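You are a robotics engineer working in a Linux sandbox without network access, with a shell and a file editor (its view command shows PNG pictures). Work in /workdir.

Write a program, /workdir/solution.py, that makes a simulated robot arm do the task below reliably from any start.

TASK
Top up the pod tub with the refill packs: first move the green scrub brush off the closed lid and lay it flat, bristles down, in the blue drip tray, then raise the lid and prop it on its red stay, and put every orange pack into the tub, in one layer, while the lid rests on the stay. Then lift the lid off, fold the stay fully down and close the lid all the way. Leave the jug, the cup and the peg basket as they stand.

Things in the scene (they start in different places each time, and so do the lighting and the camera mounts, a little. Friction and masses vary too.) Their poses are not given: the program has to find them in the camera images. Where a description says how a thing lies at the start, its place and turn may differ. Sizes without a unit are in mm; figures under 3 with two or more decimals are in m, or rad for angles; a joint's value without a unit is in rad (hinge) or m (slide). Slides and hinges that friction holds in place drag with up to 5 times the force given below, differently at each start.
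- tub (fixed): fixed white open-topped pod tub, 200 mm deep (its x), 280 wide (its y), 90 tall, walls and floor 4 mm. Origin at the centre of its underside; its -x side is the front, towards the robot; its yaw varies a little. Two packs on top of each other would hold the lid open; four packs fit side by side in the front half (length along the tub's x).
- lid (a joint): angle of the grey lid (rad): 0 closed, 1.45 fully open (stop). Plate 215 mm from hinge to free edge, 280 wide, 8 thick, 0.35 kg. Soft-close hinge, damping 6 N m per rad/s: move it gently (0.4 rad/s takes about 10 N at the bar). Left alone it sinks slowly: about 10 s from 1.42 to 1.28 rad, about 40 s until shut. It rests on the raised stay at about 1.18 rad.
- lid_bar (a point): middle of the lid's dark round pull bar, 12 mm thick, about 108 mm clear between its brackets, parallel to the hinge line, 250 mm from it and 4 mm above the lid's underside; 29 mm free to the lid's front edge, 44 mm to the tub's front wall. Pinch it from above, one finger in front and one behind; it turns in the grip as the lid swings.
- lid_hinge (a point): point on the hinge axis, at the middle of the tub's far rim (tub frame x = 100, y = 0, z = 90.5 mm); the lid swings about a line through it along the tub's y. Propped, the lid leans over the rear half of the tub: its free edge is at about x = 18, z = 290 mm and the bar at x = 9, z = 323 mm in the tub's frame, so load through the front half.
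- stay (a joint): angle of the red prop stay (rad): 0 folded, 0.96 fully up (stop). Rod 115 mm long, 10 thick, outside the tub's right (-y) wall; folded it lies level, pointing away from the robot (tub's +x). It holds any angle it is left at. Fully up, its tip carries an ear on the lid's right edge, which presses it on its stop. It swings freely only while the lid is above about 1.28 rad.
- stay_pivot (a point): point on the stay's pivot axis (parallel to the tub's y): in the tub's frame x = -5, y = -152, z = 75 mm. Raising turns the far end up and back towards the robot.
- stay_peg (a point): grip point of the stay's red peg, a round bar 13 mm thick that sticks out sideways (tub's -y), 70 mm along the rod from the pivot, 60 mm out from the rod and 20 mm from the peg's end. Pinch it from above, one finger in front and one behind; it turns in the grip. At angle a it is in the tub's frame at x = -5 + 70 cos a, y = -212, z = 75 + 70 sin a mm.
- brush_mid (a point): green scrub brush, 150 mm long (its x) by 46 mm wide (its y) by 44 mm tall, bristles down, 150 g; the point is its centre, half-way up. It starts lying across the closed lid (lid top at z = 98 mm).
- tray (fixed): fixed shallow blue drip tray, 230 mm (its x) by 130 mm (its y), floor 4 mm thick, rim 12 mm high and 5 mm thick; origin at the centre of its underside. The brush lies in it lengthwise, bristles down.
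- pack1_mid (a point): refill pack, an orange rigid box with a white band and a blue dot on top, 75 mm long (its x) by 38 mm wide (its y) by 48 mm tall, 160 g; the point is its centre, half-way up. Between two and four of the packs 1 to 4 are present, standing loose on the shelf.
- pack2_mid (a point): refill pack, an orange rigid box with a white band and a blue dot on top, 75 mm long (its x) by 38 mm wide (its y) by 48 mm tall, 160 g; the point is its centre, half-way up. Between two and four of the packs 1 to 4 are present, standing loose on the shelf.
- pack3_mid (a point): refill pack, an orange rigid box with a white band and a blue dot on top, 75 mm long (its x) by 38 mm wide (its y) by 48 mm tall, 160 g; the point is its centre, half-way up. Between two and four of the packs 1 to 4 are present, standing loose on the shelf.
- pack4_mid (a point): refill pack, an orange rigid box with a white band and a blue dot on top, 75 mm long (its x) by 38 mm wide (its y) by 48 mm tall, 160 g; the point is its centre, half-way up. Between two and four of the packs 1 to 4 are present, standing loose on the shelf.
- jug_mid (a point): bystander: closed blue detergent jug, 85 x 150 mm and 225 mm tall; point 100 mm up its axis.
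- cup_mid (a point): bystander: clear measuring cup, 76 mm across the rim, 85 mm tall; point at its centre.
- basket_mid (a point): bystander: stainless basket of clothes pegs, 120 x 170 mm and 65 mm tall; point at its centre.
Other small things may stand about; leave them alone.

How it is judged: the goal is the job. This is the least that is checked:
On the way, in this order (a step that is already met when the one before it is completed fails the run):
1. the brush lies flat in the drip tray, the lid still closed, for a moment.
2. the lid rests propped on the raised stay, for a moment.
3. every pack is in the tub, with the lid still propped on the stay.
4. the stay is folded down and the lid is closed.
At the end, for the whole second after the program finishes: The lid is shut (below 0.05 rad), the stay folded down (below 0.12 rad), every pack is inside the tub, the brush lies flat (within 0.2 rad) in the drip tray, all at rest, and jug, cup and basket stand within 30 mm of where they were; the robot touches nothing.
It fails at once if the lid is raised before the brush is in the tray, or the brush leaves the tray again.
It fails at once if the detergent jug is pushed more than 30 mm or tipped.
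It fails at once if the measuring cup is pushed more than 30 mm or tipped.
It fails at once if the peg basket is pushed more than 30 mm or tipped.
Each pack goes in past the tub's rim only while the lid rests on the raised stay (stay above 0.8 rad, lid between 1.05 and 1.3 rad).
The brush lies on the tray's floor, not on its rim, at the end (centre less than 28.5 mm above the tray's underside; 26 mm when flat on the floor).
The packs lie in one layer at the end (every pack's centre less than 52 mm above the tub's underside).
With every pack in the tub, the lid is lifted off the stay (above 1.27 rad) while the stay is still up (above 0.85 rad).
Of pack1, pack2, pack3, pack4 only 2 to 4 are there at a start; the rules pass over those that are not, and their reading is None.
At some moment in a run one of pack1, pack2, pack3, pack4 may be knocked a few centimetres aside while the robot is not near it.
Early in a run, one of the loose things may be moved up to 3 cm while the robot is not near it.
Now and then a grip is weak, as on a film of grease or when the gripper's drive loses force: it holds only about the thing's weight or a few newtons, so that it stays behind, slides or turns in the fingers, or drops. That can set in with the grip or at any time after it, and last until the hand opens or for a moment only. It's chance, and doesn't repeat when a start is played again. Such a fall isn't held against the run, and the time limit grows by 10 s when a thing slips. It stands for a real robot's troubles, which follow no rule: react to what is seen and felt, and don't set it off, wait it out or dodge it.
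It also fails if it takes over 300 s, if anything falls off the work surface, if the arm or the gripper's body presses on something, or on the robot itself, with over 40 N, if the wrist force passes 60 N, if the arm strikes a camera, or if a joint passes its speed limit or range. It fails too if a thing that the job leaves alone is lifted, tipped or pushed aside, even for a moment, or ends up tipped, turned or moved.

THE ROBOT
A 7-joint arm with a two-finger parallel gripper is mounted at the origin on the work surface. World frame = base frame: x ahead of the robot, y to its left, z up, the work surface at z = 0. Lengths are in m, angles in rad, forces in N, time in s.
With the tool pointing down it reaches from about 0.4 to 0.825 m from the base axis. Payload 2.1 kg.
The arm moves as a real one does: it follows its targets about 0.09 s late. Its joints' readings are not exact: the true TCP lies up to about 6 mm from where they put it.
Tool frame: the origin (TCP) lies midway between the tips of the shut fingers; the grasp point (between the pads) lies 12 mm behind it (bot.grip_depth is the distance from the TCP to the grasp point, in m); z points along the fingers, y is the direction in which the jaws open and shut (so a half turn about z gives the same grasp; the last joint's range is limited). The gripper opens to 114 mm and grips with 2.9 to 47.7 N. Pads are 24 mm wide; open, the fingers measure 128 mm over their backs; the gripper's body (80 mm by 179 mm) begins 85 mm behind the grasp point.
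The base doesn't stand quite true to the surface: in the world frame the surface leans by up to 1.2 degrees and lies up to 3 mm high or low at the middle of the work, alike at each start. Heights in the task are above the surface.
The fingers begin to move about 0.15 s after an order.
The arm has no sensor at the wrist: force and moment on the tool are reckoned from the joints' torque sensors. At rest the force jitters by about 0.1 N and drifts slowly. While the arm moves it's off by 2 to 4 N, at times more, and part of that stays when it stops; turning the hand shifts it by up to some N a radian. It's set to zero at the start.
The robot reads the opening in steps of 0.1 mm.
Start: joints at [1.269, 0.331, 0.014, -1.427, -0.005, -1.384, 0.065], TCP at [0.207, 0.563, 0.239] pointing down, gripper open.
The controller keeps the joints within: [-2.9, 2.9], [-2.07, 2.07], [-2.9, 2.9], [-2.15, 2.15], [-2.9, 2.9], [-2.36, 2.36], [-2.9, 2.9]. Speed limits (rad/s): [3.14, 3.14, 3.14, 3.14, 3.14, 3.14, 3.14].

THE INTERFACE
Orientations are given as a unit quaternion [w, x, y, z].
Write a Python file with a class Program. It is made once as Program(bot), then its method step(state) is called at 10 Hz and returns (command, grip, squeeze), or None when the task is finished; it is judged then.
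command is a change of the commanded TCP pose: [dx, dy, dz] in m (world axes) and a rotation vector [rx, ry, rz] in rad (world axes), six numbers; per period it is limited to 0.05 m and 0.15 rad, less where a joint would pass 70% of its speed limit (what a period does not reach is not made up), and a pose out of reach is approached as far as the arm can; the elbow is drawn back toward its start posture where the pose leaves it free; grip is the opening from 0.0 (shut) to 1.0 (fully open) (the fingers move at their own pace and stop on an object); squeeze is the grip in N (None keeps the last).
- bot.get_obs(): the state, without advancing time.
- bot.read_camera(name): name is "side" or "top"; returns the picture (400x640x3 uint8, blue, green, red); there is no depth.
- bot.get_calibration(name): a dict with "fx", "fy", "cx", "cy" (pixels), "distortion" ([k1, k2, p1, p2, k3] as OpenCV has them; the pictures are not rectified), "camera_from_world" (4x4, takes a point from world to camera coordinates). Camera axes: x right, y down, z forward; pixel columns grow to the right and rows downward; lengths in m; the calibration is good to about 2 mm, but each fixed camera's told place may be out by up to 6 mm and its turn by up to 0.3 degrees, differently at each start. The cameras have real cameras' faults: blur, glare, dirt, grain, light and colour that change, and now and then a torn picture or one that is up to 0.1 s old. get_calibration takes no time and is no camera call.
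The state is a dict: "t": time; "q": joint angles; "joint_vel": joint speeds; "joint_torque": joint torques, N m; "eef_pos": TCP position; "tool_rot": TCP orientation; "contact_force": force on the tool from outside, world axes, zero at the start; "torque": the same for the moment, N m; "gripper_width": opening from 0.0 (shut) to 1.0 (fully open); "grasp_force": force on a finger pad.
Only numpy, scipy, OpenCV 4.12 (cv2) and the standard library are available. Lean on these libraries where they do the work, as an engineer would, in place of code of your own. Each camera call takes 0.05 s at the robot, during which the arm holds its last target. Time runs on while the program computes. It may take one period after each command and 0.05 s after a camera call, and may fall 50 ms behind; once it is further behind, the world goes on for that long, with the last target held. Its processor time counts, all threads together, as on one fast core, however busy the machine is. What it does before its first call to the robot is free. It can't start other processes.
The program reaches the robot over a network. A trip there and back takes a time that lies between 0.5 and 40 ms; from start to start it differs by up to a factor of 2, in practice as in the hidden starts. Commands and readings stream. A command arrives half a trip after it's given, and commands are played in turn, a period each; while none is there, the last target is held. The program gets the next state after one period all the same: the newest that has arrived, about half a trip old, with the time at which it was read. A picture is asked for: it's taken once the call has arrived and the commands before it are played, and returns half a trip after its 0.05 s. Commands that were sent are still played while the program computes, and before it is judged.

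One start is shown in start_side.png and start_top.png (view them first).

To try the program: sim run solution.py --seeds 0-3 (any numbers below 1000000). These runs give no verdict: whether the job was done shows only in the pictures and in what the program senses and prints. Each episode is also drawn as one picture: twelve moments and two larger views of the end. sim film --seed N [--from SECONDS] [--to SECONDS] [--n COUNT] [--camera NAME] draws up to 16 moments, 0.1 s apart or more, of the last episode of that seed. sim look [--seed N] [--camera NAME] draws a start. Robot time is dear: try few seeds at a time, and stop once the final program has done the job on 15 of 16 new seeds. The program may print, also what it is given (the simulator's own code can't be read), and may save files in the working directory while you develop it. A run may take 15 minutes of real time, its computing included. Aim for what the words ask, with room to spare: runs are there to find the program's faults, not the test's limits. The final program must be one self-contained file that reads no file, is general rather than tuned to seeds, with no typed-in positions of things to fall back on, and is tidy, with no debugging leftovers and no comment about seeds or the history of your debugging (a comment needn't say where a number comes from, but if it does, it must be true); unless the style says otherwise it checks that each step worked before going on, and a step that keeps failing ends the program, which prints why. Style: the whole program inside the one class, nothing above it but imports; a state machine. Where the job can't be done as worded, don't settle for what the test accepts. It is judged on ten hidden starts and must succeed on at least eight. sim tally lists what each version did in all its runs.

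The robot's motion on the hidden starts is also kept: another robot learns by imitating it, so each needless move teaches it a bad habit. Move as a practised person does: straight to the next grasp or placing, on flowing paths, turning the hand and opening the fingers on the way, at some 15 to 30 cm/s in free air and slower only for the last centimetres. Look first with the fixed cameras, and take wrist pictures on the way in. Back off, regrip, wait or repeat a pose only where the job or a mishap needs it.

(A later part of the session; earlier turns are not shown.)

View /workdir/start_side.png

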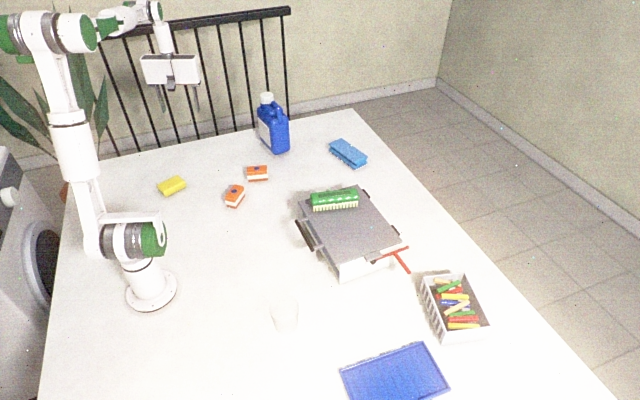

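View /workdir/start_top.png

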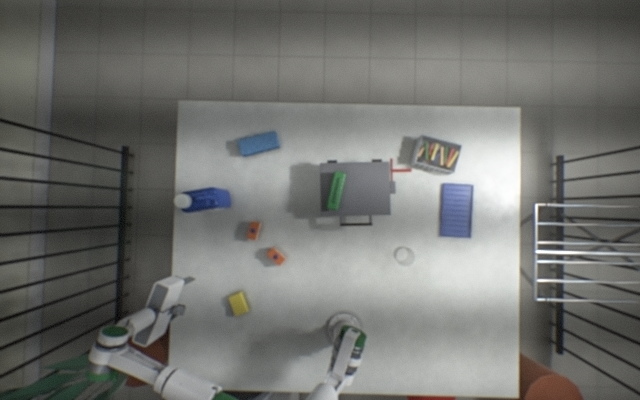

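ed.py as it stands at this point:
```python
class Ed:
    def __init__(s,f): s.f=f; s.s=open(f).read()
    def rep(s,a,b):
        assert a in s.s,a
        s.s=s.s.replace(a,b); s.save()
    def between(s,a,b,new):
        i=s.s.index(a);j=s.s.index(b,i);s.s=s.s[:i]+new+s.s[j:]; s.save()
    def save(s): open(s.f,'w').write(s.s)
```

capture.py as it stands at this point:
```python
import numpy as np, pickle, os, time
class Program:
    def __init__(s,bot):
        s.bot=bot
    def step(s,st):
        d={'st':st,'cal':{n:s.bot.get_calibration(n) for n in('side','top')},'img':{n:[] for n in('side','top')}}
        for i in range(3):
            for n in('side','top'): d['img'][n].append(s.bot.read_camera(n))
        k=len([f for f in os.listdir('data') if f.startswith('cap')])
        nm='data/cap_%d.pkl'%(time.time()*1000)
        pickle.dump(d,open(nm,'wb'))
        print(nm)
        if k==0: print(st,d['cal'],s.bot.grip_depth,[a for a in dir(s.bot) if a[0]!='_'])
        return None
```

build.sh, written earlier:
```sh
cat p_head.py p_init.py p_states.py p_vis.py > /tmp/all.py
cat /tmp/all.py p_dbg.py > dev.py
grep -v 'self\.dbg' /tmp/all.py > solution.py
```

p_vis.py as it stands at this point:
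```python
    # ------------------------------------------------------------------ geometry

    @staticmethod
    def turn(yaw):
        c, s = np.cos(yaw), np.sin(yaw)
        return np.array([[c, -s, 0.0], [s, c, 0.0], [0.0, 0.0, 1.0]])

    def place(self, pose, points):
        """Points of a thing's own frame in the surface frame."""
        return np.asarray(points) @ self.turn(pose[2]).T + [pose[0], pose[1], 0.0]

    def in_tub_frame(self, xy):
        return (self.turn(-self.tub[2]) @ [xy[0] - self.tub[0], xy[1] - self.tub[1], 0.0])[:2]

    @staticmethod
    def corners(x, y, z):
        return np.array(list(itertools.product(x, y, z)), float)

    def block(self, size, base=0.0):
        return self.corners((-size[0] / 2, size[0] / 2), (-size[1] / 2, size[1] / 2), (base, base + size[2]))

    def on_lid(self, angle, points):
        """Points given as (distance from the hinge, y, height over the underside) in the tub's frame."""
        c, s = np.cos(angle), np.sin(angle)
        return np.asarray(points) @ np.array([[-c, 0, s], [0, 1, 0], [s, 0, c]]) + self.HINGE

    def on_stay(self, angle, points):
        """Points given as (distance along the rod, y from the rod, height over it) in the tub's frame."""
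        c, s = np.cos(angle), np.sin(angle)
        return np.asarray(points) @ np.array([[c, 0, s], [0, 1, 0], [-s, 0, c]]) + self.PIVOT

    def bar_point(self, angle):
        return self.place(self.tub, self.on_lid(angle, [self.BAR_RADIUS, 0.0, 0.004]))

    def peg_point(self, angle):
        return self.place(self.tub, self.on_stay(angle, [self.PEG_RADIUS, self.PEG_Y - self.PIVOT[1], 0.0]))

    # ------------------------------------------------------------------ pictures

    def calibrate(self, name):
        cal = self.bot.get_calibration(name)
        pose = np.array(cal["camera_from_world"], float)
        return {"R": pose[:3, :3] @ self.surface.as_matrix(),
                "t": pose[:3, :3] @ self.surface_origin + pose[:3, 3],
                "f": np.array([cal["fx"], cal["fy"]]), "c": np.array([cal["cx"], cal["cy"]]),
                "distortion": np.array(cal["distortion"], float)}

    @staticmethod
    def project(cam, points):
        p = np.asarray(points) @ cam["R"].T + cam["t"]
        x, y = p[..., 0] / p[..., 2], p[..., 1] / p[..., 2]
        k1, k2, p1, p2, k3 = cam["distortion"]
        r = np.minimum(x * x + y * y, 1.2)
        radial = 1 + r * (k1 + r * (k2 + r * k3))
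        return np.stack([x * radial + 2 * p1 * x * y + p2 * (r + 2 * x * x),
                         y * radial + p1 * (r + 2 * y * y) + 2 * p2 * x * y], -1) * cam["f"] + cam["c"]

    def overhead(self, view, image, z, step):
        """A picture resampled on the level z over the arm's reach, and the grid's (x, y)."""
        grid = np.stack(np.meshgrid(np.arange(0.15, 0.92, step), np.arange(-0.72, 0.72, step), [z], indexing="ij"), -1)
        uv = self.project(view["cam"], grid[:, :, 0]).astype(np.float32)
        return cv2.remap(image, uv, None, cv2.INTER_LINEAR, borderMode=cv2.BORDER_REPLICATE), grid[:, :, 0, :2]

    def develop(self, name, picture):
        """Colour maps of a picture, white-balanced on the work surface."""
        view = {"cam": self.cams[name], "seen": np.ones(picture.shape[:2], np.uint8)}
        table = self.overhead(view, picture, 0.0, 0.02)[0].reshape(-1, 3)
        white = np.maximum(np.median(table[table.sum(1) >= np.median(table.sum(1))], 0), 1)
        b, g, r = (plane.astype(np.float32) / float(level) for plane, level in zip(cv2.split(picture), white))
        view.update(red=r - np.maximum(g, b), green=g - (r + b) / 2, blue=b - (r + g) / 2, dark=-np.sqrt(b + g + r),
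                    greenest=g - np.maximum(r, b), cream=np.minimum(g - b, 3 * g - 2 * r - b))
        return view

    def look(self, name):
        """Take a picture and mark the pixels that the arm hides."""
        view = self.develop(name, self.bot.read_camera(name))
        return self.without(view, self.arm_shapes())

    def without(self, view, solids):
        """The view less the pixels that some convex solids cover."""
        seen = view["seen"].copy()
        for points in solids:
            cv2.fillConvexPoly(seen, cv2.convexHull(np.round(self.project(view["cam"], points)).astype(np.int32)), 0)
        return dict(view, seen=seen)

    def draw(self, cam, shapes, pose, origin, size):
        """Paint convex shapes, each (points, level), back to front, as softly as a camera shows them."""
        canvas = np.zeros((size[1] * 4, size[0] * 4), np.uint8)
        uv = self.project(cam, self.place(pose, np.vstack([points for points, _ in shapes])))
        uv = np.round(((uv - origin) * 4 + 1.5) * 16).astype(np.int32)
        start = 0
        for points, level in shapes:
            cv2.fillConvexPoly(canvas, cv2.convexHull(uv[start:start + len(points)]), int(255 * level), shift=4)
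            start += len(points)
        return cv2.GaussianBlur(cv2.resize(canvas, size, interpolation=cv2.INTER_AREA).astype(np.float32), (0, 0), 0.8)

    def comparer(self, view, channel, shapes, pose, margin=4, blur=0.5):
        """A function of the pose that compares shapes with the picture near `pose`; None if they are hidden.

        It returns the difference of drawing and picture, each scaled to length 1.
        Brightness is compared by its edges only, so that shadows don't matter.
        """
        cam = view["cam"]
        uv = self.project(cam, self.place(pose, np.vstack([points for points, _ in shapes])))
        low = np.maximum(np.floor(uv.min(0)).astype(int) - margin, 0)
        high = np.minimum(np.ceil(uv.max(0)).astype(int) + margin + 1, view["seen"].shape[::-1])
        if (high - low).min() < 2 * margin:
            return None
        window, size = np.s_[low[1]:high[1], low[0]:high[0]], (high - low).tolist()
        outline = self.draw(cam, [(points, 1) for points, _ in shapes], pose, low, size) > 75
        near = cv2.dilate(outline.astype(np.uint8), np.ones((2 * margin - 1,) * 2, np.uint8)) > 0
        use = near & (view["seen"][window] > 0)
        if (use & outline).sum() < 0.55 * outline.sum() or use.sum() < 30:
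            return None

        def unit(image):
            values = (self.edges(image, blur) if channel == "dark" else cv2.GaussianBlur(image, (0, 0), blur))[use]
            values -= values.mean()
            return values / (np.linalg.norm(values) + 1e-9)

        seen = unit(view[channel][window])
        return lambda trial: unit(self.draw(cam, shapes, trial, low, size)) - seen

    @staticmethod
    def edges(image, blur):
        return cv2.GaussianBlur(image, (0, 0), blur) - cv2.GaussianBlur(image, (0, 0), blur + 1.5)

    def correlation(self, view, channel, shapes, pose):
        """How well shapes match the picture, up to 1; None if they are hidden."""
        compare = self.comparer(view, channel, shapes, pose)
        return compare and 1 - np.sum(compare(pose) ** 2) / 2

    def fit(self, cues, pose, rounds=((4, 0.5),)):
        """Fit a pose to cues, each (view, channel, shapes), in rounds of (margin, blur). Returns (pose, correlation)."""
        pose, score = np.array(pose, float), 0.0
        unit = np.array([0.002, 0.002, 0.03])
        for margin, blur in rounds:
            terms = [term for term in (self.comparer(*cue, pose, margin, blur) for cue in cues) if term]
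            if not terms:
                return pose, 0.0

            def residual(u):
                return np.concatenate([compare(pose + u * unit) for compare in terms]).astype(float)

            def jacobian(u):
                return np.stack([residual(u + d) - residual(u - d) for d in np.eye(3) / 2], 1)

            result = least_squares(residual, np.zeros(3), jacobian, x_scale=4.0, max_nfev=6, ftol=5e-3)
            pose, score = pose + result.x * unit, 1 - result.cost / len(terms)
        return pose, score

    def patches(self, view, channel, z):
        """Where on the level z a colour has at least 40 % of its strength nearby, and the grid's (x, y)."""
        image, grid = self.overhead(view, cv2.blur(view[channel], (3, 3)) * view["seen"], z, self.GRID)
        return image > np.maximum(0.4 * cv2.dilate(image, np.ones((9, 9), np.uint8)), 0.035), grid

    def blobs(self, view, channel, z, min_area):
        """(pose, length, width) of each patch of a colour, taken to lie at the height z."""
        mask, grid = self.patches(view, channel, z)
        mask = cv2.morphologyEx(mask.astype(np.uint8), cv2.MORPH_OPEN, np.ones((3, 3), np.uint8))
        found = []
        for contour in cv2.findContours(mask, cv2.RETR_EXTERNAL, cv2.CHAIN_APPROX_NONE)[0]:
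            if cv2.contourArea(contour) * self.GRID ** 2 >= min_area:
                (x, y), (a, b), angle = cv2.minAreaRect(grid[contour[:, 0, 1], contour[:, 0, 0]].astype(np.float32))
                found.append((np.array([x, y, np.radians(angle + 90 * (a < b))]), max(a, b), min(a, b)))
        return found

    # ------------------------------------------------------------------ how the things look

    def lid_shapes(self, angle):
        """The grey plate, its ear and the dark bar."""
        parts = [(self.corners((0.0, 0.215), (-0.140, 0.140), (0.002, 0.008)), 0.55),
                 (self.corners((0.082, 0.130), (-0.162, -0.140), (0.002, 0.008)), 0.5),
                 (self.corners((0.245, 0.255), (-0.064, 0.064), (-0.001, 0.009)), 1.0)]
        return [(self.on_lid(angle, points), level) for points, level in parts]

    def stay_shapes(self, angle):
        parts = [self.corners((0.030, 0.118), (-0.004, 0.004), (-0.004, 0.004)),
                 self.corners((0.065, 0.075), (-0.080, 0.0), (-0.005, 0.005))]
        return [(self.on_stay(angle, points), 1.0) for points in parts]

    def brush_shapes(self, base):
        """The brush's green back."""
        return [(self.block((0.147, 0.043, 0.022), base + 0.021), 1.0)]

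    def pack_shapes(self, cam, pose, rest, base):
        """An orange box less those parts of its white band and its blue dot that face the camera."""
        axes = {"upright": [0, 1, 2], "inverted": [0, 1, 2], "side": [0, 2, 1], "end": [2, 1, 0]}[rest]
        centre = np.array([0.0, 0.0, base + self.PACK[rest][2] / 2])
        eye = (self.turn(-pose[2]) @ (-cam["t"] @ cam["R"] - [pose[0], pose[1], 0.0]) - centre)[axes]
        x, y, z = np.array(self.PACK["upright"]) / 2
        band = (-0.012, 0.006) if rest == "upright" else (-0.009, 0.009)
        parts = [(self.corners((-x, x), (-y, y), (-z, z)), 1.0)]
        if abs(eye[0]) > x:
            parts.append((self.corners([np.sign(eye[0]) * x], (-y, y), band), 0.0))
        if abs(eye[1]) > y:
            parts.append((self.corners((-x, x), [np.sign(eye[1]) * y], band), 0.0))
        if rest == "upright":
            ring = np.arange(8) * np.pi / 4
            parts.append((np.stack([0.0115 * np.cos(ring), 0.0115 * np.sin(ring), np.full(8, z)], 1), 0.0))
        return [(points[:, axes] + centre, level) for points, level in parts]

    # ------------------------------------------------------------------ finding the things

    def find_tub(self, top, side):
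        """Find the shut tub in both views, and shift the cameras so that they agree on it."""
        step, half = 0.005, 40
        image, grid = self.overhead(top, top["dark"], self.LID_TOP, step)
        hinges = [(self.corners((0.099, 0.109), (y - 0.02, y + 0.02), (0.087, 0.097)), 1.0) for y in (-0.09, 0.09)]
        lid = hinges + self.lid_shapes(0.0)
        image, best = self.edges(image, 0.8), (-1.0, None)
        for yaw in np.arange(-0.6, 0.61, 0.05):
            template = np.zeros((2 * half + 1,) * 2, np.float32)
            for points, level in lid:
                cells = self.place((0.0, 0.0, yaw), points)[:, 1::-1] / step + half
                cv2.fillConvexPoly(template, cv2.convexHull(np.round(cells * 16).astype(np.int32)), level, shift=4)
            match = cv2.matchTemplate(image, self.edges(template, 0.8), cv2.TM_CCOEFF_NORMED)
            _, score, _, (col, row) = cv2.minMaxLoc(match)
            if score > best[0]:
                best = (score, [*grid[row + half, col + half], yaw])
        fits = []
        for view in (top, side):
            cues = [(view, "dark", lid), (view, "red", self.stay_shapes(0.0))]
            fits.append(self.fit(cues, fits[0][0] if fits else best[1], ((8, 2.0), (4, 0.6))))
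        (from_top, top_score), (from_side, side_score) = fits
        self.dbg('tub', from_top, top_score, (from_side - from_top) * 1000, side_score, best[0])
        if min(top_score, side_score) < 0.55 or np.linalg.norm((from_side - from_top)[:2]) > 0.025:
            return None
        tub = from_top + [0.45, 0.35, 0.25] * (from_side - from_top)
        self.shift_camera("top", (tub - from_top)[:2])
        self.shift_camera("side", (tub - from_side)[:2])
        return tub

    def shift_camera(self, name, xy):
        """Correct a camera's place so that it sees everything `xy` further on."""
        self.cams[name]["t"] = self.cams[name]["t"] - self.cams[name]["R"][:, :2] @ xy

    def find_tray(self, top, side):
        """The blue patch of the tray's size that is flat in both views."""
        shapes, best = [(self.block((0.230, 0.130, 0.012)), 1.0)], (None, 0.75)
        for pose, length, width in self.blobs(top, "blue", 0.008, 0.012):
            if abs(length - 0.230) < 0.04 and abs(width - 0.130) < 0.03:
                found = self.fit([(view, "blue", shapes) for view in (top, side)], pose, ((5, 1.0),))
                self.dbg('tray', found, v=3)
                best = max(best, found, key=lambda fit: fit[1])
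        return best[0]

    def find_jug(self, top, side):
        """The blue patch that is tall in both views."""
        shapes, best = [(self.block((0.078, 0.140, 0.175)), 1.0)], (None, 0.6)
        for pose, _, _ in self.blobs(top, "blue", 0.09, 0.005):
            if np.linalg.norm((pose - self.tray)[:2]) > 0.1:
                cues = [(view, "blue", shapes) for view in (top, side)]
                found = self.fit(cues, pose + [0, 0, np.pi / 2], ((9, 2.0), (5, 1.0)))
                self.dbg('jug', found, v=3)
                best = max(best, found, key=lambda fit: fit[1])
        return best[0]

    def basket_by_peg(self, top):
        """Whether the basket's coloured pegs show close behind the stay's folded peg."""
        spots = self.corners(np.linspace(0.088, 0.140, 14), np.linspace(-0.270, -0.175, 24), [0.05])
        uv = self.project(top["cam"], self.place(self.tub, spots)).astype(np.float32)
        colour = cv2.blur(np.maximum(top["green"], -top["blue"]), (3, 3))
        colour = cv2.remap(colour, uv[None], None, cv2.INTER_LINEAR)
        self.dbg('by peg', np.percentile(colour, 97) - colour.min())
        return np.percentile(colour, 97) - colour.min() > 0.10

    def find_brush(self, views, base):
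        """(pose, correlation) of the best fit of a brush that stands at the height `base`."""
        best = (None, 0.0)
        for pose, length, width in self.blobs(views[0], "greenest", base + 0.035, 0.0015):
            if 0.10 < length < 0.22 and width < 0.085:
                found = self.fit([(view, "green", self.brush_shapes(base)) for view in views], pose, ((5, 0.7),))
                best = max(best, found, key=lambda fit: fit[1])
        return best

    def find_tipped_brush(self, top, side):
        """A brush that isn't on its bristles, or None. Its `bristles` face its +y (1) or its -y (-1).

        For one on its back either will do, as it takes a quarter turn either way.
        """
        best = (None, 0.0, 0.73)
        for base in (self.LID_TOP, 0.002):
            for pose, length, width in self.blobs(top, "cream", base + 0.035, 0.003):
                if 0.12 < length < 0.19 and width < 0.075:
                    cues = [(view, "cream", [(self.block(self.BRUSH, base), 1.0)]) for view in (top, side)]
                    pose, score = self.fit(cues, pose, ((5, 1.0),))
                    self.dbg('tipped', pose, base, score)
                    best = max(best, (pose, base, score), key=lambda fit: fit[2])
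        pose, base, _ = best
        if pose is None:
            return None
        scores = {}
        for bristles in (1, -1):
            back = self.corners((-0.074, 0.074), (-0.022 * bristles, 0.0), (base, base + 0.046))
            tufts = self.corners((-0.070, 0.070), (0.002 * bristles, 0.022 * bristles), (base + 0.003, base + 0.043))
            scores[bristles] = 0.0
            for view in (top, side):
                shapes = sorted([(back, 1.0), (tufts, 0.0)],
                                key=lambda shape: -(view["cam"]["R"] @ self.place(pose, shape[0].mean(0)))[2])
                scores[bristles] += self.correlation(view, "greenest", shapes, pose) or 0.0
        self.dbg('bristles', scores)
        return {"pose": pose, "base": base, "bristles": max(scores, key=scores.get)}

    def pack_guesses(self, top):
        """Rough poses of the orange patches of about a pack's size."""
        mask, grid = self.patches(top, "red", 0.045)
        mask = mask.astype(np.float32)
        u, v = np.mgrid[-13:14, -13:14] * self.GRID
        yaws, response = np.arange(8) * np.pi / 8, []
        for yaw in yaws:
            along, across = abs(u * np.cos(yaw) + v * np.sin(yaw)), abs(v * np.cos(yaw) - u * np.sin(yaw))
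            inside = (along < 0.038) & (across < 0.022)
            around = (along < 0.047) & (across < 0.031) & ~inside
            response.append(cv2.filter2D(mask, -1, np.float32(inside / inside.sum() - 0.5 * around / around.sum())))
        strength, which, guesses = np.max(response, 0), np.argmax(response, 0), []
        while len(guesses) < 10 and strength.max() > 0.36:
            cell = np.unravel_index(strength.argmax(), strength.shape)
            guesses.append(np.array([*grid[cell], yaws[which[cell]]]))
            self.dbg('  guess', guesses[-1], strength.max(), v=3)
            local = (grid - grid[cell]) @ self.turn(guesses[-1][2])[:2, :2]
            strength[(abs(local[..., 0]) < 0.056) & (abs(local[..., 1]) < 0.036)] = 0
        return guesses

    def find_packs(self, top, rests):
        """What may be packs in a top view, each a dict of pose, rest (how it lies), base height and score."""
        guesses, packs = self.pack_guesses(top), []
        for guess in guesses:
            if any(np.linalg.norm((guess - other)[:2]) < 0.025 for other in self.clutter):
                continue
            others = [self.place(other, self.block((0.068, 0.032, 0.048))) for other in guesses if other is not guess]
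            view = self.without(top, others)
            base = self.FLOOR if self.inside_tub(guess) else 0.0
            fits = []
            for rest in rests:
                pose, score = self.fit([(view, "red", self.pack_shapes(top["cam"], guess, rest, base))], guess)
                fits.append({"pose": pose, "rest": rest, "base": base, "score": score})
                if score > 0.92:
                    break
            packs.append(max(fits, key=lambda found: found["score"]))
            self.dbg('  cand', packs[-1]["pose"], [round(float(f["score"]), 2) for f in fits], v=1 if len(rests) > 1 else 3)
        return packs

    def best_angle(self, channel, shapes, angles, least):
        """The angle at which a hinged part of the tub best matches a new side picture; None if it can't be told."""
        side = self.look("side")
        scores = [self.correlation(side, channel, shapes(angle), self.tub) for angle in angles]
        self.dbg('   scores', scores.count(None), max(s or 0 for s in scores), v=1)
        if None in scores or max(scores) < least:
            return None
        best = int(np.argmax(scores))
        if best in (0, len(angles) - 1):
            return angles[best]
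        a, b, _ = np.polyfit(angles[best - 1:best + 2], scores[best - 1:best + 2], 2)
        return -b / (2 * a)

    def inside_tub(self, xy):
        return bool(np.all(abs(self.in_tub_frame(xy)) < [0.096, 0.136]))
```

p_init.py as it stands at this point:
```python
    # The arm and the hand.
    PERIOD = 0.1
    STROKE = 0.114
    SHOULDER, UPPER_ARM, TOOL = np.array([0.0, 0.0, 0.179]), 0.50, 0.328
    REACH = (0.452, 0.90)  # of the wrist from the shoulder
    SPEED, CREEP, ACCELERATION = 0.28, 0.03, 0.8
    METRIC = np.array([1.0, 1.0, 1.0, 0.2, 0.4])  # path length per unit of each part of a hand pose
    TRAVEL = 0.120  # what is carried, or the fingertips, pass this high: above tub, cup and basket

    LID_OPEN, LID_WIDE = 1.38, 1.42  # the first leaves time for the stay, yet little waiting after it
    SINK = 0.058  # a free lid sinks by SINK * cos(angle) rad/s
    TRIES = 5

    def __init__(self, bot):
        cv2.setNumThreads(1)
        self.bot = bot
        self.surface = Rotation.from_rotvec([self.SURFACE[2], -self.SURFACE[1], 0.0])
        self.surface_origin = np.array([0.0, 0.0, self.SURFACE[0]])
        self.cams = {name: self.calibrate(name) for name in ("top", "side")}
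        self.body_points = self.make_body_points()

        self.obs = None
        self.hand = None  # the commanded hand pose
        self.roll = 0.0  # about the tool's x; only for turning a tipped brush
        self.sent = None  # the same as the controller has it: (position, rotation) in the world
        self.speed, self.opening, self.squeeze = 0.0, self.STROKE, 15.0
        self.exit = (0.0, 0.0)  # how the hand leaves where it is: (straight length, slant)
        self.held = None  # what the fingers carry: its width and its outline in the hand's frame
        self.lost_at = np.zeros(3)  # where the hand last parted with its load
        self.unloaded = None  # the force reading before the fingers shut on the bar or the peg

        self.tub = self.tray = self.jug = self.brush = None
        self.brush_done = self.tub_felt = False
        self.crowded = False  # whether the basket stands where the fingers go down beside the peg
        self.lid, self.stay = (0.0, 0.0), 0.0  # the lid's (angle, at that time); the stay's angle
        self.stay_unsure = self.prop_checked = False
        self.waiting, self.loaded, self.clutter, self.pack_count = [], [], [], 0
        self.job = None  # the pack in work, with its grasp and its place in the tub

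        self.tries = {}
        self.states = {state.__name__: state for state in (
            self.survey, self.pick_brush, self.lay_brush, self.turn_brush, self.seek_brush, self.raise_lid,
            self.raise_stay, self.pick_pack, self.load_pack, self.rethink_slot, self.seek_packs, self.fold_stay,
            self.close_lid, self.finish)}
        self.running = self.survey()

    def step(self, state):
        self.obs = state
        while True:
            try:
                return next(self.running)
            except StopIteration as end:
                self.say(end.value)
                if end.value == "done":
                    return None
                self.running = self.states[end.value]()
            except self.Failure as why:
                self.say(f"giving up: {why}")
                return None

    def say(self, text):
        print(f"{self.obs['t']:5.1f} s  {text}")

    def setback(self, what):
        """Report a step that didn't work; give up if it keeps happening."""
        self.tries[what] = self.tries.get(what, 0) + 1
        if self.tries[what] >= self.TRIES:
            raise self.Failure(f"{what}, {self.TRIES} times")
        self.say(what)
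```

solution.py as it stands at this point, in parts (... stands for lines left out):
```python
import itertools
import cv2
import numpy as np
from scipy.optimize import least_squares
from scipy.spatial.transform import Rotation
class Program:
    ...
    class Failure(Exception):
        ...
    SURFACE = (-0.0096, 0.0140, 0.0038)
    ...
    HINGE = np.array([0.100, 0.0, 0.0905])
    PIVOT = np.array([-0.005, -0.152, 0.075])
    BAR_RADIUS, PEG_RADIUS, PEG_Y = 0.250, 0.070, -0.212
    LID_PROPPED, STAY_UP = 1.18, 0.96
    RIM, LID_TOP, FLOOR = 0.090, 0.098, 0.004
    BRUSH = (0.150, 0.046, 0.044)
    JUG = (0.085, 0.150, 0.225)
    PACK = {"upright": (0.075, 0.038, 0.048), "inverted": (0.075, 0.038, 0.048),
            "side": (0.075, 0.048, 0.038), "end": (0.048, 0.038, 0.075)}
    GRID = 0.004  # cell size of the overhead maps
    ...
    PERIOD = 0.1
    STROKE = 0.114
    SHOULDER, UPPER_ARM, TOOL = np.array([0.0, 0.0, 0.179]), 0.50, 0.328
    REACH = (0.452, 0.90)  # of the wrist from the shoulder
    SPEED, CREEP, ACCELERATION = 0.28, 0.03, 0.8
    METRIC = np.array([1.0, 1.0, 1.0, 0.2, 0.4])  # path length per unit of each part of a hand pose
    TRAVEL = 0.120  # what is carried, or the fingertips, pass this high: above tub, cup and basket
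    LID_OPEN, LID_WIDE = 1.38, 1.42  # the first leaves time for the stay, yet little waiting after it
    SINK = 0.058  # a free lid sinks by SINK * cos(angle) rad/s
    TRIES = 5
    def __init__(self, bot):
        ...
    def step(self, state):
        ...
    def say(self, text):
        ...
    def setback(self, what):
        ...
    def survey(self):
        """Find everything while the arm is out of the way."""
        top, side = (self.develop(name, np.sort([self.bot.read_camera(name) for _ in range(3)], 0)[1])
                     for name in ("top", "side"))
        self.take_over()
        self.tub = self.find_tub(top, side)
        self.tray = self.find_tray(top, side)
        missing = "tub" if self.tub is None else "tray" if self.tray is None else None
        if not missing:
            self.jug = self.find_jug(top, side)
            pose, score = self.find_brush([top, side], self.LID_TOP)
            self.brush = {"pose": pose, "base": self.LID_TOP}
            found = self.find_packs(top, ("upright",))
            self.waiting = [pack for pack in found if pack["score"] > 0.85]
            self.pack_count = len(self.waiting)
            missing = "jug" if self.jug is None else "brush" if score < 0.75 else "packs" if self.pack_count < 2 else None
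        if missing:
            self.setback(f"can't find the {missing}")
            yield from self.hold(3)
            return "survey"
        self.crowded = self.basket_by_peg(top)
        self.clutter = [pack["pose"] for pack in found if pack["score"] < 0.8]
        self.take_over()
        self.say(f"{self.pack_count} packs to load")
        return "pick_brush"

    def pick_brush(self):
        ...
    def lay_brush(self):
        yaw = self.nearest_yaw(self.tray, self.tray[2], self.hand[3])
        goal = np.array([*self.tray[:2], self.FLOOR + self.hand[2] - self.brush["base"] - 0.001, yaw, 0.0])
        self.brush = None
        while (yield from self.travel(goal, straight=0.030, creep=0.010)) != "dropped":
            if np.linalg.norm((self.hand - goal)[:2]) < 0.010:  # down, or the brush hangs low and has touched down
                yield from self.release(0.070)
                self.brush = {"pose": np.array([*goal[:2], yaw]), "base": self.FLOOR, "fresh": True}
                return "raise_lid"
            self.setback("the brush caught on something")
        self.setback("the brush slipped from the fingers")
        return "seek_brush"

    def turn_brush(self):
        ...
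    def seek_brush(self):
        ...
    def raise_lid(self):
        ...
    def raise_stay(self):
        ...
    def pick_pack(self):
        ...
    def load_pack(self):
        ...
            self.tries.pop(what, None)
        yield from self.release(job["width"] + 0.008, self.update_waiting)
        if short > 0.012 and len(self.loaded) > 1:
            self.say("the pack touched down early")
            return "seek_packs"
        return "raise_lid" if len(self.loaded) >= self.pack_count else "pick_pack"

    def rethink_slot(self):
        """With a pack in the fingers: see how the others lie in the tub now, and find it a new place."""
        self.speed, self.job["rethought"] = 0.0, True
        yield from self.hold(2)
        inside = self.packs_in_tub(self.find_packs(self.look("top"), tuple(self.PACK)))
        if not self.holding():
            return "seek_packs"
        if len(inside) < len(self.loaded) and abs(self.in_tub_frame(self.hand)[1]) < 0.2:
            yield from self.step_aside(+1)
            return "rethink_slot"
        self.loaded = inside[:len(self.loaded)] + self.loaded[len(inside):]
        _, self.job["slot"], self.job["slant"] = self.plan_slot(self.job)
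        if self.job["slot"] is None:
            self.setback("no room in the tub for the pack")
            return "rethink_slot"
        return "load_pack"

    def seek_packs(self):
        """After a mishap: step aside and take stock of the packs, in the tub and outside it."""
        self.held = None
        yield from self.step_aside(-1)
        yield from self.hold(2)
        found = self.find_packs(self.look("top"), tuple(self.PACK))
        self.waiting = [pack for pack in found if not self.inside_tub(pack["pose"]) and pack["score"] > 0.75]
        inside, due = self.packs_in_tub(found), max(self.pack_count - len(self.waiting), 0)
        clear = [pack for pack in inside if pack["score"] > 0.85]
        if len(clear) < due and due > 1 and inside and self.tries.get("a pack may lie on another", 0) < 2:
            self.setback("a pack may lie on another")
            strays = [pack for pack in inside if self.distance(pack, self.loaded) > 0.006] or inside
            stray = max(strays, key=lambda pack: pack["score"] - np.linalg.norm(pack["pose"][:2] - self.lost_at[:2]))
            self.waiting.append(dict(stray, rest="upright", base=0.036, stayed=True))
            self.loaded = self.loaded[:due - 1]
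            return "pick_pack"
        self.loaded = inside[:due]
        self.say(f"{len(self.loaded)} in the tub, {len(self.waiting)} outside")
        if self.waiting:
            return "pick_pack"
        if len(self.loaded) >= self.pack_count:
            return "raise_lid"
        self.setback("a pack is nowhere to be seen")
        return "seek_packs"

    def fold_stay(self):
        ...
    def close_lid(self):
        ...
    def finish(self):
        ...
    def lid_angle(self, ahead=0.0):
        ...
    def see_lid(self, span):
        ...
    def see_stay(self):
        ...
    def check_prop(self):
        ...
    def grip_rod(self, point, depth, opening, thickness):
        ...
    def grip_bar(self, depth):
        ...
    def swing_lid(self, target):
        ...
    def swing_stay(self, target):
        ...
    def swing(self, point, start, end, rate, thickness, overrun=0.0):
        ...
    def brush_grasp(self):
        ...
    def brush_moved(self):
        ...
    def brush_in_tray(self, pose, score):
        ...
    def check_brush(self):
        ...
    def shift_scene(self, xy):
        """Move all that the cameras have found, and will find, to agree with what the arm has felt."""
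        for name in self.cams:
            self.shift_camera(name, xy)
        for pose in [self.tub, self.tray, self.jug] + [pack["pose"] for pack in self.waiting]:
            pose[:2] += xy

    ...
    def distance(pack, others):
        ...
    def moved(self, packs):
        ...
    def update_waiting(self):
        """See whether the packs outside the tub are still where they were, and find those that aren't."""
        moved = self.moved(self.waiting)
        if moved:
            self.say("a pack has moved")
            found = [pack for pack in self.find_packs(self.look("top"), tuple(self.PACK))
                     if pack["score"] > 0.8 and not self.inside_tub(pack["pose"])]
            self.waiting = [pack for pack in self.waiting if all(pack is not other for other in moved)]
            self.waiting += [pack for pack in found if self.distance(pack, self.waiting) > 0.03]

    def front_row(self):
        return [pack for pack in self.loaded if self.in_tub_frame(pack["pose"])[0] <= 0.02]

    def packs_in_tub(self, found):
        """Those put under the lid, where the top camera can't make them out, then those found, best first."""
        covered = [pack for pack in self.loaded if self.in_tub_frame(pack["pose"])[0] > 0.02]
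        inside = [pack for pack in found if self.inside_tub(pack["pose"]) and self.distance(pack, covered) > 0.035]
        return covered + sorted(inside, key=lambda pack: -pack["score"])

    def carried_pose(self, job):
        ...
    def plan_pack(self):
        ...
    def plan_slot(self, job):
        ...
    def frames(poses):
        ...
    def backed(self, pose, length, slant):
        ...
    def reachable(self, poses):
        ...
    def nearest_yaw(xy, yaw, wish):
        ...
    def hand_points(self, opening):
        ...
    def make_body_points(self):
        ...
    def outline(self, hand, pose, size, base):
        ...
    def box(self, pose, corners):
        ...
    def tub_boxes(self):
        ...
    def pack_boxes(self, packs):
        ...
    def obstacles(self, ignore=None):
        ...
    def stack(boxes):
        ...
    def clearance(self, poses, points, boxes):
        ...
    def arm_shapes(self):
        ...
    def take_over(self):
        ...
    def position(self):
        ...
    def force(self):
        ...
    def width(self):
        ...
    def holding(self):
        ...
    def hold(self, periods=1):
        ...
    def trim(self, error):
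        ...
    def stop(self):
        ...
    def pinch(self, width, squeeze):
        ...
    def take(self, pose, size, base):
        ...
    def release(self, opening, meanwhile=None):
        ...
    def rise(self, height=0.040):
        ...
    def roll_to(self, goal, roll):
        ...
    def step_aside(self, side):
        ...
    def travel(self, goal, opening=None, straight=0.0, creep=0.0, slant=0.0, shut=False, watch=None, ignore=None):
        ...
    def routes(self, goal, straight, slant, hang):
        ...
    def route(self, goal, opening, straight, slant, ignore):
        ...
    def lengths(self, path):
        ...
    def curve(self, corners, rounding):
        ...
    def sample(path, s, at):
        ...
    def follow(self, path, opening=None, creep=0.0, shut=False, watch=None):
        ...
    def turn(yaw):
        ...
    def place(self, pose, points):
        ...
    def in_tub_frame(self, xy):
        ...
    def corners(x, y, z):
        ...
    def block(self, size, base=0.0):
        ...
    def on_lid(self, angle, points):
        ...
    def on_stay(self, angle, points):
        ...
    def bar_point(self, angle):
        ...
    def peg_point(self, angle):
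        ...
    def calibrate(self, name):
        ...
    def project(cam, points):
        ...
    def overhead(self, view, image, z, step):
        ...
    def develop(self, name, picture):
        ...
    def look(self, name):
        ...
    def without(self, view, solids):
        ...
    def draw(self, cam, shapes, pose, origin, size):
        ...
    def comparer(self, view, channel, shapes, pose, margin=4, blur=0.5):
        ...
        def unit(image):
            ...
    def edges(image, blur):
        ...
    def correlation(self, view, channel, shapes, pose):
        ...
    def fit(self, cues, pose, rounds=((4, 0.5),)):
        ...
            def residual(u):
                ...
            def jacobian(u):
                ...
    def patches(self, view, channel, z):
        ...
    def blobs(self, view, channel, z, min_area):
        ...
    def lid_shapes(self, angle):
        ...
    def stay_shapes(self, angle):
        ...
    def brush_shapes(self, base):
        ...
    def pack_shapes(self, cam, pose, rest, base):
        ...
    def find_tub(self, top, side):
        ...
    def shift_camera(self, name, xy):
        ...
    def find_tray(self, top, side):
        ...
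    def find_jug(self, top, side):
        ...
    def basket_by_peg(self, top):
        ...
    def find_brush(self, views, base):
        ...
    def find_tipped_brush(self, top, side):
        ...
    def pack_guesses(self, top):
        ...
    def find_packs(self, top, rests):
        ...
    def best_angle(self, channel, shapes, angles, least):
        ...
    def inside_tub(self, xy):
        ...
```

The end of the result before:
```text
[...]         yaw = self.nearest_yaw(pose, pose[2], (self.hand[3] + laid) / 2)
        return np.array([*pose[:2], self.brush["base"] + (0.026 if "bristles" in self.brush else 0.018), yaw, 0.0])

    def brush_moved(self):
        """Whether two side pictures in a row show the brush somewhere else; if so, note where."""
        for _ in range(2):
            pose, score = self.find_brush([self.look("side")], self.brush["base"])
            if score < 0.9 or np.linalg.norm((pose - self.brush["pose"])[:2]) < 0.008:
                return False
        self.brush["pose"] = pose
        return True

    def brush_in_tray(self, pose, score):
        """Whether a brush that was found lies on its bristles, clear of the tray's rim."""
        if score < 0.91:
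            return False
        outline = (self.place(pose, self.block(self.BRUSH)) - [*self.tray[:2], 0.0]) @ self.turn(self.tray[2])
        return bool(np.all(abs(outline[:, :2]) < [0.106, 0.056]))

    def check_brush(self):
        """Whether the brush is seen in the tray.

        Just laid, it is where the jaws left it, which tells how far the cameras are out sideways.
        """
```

```bash
cd /workdir; python3 - <<'E'
from ed import Ed
e=Ed('p_states.py')
e.between("    def rethink_slot(","        self.loaded = inside[:len",'''    def rethink_slot(self):
        """With a pack in the fingers: see how the others lie in the tub now, and find it a new place."""
        self.speed, self.job["rethought"] = 0.0, True
        for aside in (False, True):
            if aside:
                yield from self.step_aside(+1)
            yield from self.hold(2)
            inside = self.packs_in_tub(self.find_packs(self.look("top"), tuple(self.PACK)))
            if not self.holding():
                return "seek_packs"
            if len(inside) >= len(self.loaded):
                break
''')
e.rep('''        self.waiting = [pack for pack in found if not self.inside_tub(pack["pose"]) and pack["score"] > 0.75]
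        inside, due = self.packs_in_tub(found), max(self.pack_count - len(self.waiting), 0)
        clear = [pack for pack in inside if pack["score"] > 0.85]
''','''        inside = self.packs_in_tub(found)
        clear = [pack for pack in inside if pack["score"] > 0.85]
        self.waiting = self.packs_outside(found)[:max(self.pack_count - len(clear), 0)]
        due = self.pack_count - len(self.waiting)
''')
e.between('''            found = [pack for pack in self.find_packs(self.look("top"), tuple(self.PACK))
                     if''',"    def front_row",'''            found = self.packs_outside(self.find_packs(self.look("top"), tuple(self.PACK)))
            self.waiting = [pack for pack in self.waiting if all(pack is not other for other in moved)]
            self.waiting += [pack for pack in found if self.distance(pack, self.waiting) > 0.03
                             and self.distance(pack, moved) < 0.12][:len(moved)]

    def packs_outside(self, found):
        return [pack for pack in found if pack["score"] > 0.8 and not self.inside_tub(pack["pose"])]

''')
e.rep('''        inside = [pack for pack in found if self.inside_tub(pack["pose"]) and self.distance(pack, covered) > 0.035]
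        return covered + sorted(inside, key=lambda pack: -pack["score"])''','''        return covered + [pack for pack in found
                          if self.inside_tub(pack["pose"]) and self.distance(pack, covered) > 0.035]''')
e.rep("then those found, best first.","then those found.")
e.rep("[self.tub, self.tray, self.jug] + [","[self.tub, self.tray, self.jug] + self.clutter + [")
e.rep('''            self.setback("the brush caught on something")
''','''            self.setback("the brush caught on something")
            self.exit = (0.060, 0.0)
''')
e=Ed('p_vis.py')
e.rep("        return packs\n",'        return sorted(packs, key=lambda pack: -pack["score"])\n')
e.rep('"""What may be packs in a top view, each a dict of pose, rest (how it lies), base height and score."""','"""What may be packs in a top view, best first: dicts of pose, rest (how it lies), base height and score."""')
e.rep("< 0.025 for other in self.clutter","< 0.035 for other in self.clutter")
e=Ed('p_init.py')
e.rep('''        self.roll = 0.0  # about the tool's x; only for turning a tipped brush
        self.sent = None  # the same as the controller has it: (position, rotation) in the world
''','''        self.sent = None  # the same as the controller has it: (position, rotation) in the world
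        self.roll = 0.0  # about the tool's x; only for turning a tipped brush
''')
e.rep("        self.waiting, self.loaded, self.clutter, self.pack_count = [], [], [], 0\n","        self.waiting, self.loaded, self.pack_count = [], [], 0  # the packs outside the tub, and in it\n        self.clutter = []  # orange and red things that are no packs\n")
E
sh build.sh; sim run capture.py --seeds 100-129 | grep -o 'data/cap.*' > /tmp/l; i=100; for f in $(cat /tmp/l); do mv $f data/s$i.pkl; i=$((i+1)); done
cat > tsurv.py <<'E'
exec(open('tplan.py').read().split('for i in')[0])
np.set_printoptions(precision=3,suppress=True,linewidth=200,legacy='1.25')
for i in range(100,130):
    d=load(i);p=dev.Program(B(d));p.obs=d['st'];L=[];S=[];p.say=S.append;p.trace=lambda:0
    p.dbg=lambda *a,v=0:L.append(a)
    list(p.survey());g=lambda k:[a for a in L if a[0]==k]
    t=g('tub')[0];line=f"{i} tub {t[2]:.2f} {t[4]:.2f} {t[3].round(0)} tray {[round(float(a[1][1]),2) for a in g('tray')]} jug {sorted(round(float(a[1][1]),2) for a in g('jug'))[-2:]} peg {[round(float(a[1]),2) for a in g('by peg')]} "+' '.join('%.2f'%a[2][0] for a in g('  cand'))+' '+S[0]
    if p.pack_count:
        top,side=[p.develop(n,d['img'][n][1]) for n in('top','side')];cl=p.clutter;p.clutter=[]
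        f=p.find_packs(top,tuple(p.PACK));p.clutter=cl
        line+=' | clutter %.2f'%max([k['score'] for k in f if p.distance(k,p.waiting)>.03]+[0])+' brush %.2f %.2f'%(p.find_brush([top],.098)[1],p.find_brush([side],.098)[1])
        p.brush=None;p.stay=.96;p.lid=(1.18,0);p.hand=np.array([*p.peg_point(.96),p.tub[2]+1.57,0]);p.exit=(.024,0);o=[]
        while p.waiting:
            j=p.plan_pack()
            if j is None: o.append('NONE');break
            room=g('  plan')[-1][8];p.route(j['grasp'],j['opening'],.035,j['grasp'][4],j['pack']);r1=L[-1]
            p.hand=j['grasp'].copy();p.exit=(.035,j['grasp'][4]);pk=j['pack']
            p.held=(j['width'],p.outline(p.hand,pk['pose'],p.PACK[pk['rest']],0));p.waiting=[k for k in p.waiting if k is not pk]
            p.route(j['slot'],.04,.075,j['slant'],None);r2=L[-1]
            p.hand=j['slot'].copy();p.exit=(.075,j['slant']);p.held=None;p.loaded.append(dict(pk,pose=p.carried_pose(j),base=.004))
            o.append('%d%s%s%s'%(room*1000,'L'*(j['width']>.06),'R'*(j['slant']>0),'!'*bool(min(r1[1],r2[1])<-.002)+'^'*bool(max(r1[4],r2[4])>.2)))
        line+=' '+' '.join(o)
    print(line)
E
OPENBLAS_NUM_THREADS=1 python3 tsurv.py | sed 's/ packs to load//'
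```

```text
100 tub 0.74 0.72 [-3.  4.  6.] tray [0.58, 0.97] jug [0.54, 0.79] peg [0.03] 0.96 0.96 0.60 0.66 0.50 2 | clutter 0.71 brush 0.98 0.92 34 48
101 tub 0.75 0.77 [-3. -4. 11.] tray [0.98] jug [0.55, 0.86] peg [0.02] 0.97 0.96 0.97 0.97 0.69 0.57 0.70 0.66 0.36 4 | clutter 0.88 brush 0.98 0.95 32 60 42 13
102 tub 0.64 0.70 [ -7. -16.  -5.] tray [0.92] jug [0.56, 0.86] peg [0.04] 0.97 0.97 0.97 0.97 0.68 0.61 0.50 0.49 0.43 4 | clutter 0.87 brush 0.98 0.95 25 41 30 78
103 tub 0.80 0.79 [-7. -1. 11.] tray [0.14, 0.63, 0.93] jug [0.38, 0.87] peg [0.16] 0.97 0.97 0.94 0.76 0.61 0.65 0.54 0.52 0.58 0.76 3 | clutter 0.92 brush 0.98 0.96 59 101 65
104 tub 0.74 0.75 [-3. -1.  3.] tray [0.97] jug [0.56, 0.88] peg [0.14] 0.95 0.96 0.96 0.65 0.63 0.34 0.53 0.66 0.48 0.60 3 | clutter 0.81 brush 0.98 0.92 31 73 120
105 tub 0.75 0.76 [ -8. -12.   6.] tray [0.95] jug [0.55, 0.87] peg [0.01] 0.96 0.95 0.59 0.67 0.67 0.61 0.60 0.66 0.61 0.66 2 | clutter 0.81 brush 0.98 0.93 31 92
106 tub 0.74 0.77 [-1.  0. 16.] tray [0.98] jug [0.56, 0.83] peg [0.11] 0.96 0.96 0.96 0.96 0.71 0.64 0.70 0.59 0.37 4 | clutter 0.88 brush 0.98 0.93 18 86 143 49LR
107 tub 0.73 0.76 [-6.  6. 11.] tray [0.97] jug [0.55, 0.81] peg [0.05] 0.96 0.96 0.96 0.71 0.51 0.66 0.67 0.40 3 | clutter 0.79 brush 0.98 0.93 83 102 15
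108 tub 0.67 0.77 [5. 8. 9.] tray [0.95] jug [0.53, 0.88] peg [0.11] 0.96 0.97 0.96 0.97 0.65 0.67 0.53 0.55 0.36 4 | clutter 0.79 brush 0.98 0.97 96 24 84 20
109 tub 0.75 0.84 [ 0. 13.  2.] tray [0.97] jug [0.56, 0.88] peg [0.03] 0.96 0.96 0.69 0.72 0.59 0.58 0.42 2 | clutter 0.87 brush 0.99 0.97 70 27L
110 tub 0.77 0.76 [16.  0. 11.] tray [0.98] jug [0.56, 0.86] peg [0.06] 0.95 0.96 0.68 0.66 0.64 0.48 0.38 2 | clutter 0.89 brush 0.98 0.94 19 19
111 tub 0.72 0.76 [6. 9. 8.] tray [0.97] jug [0.56, 0.85] peg [0.25] 0.96 0.96 0.71 0.54 0.69 0.68 0.80 0.73 0.39 2 | clutter 0.92 brush 0.98 0.97 64 143
112 tub 0.72 0.74 [ 0. -9.  7.] tray [0.97] jug [0.55, 0.86] peg [0.08] 0.97 0.97 0.97 0.96 0.74 0.75 0.65 0.44 0.62 0.46 4 | clutter 0.91 brush 0.98 0.94 77 36 103 34LR
113 tub 0.79 0.75 [-8. -1. 19.] tray [0.97] jug [0.56, 0.86] peg [0.09] 0.97 0.96 0.69 0.66 0.68 0.69 0.36 2 | clutter 0.90 brush 0.99 0.95 44 130
114 tub 0.77 0.76 [ 7. 11.  8.] tray [0.1, 0.97] jug [0.55, 0.78] peg [0.01] 0.97 0.96 0.69 0.52 0.57 0.48 0.69 0.67 2 | clutter 0.87 brush 0.98 0.93 16 47
115 tub 0.81 0.75 [ 2. -6. 12.] tray [0.98] jug [0.55, 0.85] peg [0.02] 0.95 0.96 0.96 0.51 0.65 0.69 3 | clutter 0.85 brush 0.97 0.95 28 39 34LR
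116 tub 0.72 0.79 [ 6. -4. 15.] tray [0.5, 0.98] jug [0.57, 0.87] peg [0.06] 0.96 0.97 0.96 0.97 0.58 0.49 0.68 0.67 4 | clutter 0.86 brush 0.97 0.94 64 26 82 39
117 tub 0.75 0.72 [ 6. -5.  4.] tray [0.98] jug [0.57, 0.86] peg [0.28] 0.96 0.95 0.96 0.63 0.55 0.44 0.41 0.40 0.71 0.47 3 | clutter 0.79 brush 0.99 0.95 99 34 99
118 tub 0.77 0.79 [10. -0.  4.] tray [0.98] jug [0.56, 0.81] peg [0.02] 0.95 0.96 0.96 0.95 0.70 0.66 0.49 0.65 0.69 0.41 4 | clutter 0.89 brush 0.98 0.96 28 73 22 61
119 tub 0.67 0.78 [3. 2. 2.] tray [0.98] jug [0.55, 0.84] peg [0.01] 0.96 0.95 0.69 0.57 0.67 0.58 0.51 0.31 2 | clutter 0.88 brush 0.98 0.91 55 86
120 tub 0.75 0.74 [-10.   1.  15.] tray [0.97] jug [0.56, 0.84] peg [0.02] 0.96 0.96 0.96 0.67 0.67 0.50 0.68 0.40 3 | clutter 0.87 brush 0.98 0.96 27 73 65
121 tub 0.70 0.73 [ 5. 12. 15.] tray [0.97] jug [0.55, 0.87] peg [0.02] 0.97 0.96 0.97 0.90 0.63 0.62 0.60 4 | clutter 0.77 brush 0.97 0.95 30 18 15 66LR
122 tub 0.65 0.81 [10. -6.  0.] tray [0.97, 0.67] jug [0.57, 0.87] peg [0.04] 0.96 0.97 0.96 0.70 0.71 0.59 0.55 0.37 3 | clutter 0.90 brush 0.99 0.96 56 13 11
123 tub 0.62 0.79 [ 0. -6.  4.] tray [0.98] jug [0.56, 0.86] peg [0.06] 0.96 0.96 0.96 0.71 0.69 0.69 0.52 0.44 0.56 0.34 3 | clutter 0.85 brush 0.96 0.93 75 119 216
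124 tub 0.78 0.81 [-16.   2.   6.] tray [0.54, 0.95] jug [0.57, 0.77] peg [0.01] 0.97 0.97 0.62 0.63 0.46 2 | clutter 0.76 brush 0.98 0.96 24 22
125 tub 0.78 0.78 [4. 4. 2.] tray [0.97] jug [0.56, 0.89] peg [0.2] 0.96 0.97 0.70 0.76 0.61 0.54 0.54 0.36 2 | clutter 0.89 brush 0.98 0.93 79 42
126 tub 0.72 0.71 [-4.  4. 12.] tray [0.96] jug [0.54, 0.77] peg [0.01] 0.95 0.96 0.96 0.96 0.75 0.64 0.63 4 | clutter 0.84 brush 0.98 0.96 36 65 18 68
127 tub 0.74 0.75 [ 0.  2. 14.] tray [0.98] jug [0.57, 0.88] peg [0.06] 0.95 0.95 0.70 0.65 0.63 0.51 0.36 2 | clutter 0.88 brush 0.98 0.94 57 52
128 tub 0.72 0.71 [-7. -0.  6.] tray [0.97] jug [0.55, 0.82] peg [0.01] 0.97 0.97 0.97 0.97 0.64 0.66 0.56 0.68 0.59 0.54 4 | clutter 0.82 brush 0.97 0.93 25 45 31 29LR
129 tub 0.70 0.70 [-2. -5.  3.] tray [0.97] jug [0.55, 0.76] peg [0.02] 0.96 0.96 0.96 0.91 0.52 0.65 0.71 0.65 0.64 0.51 4 | clutter 0.88 brush 0.98 0.95 16 19 28 91
```

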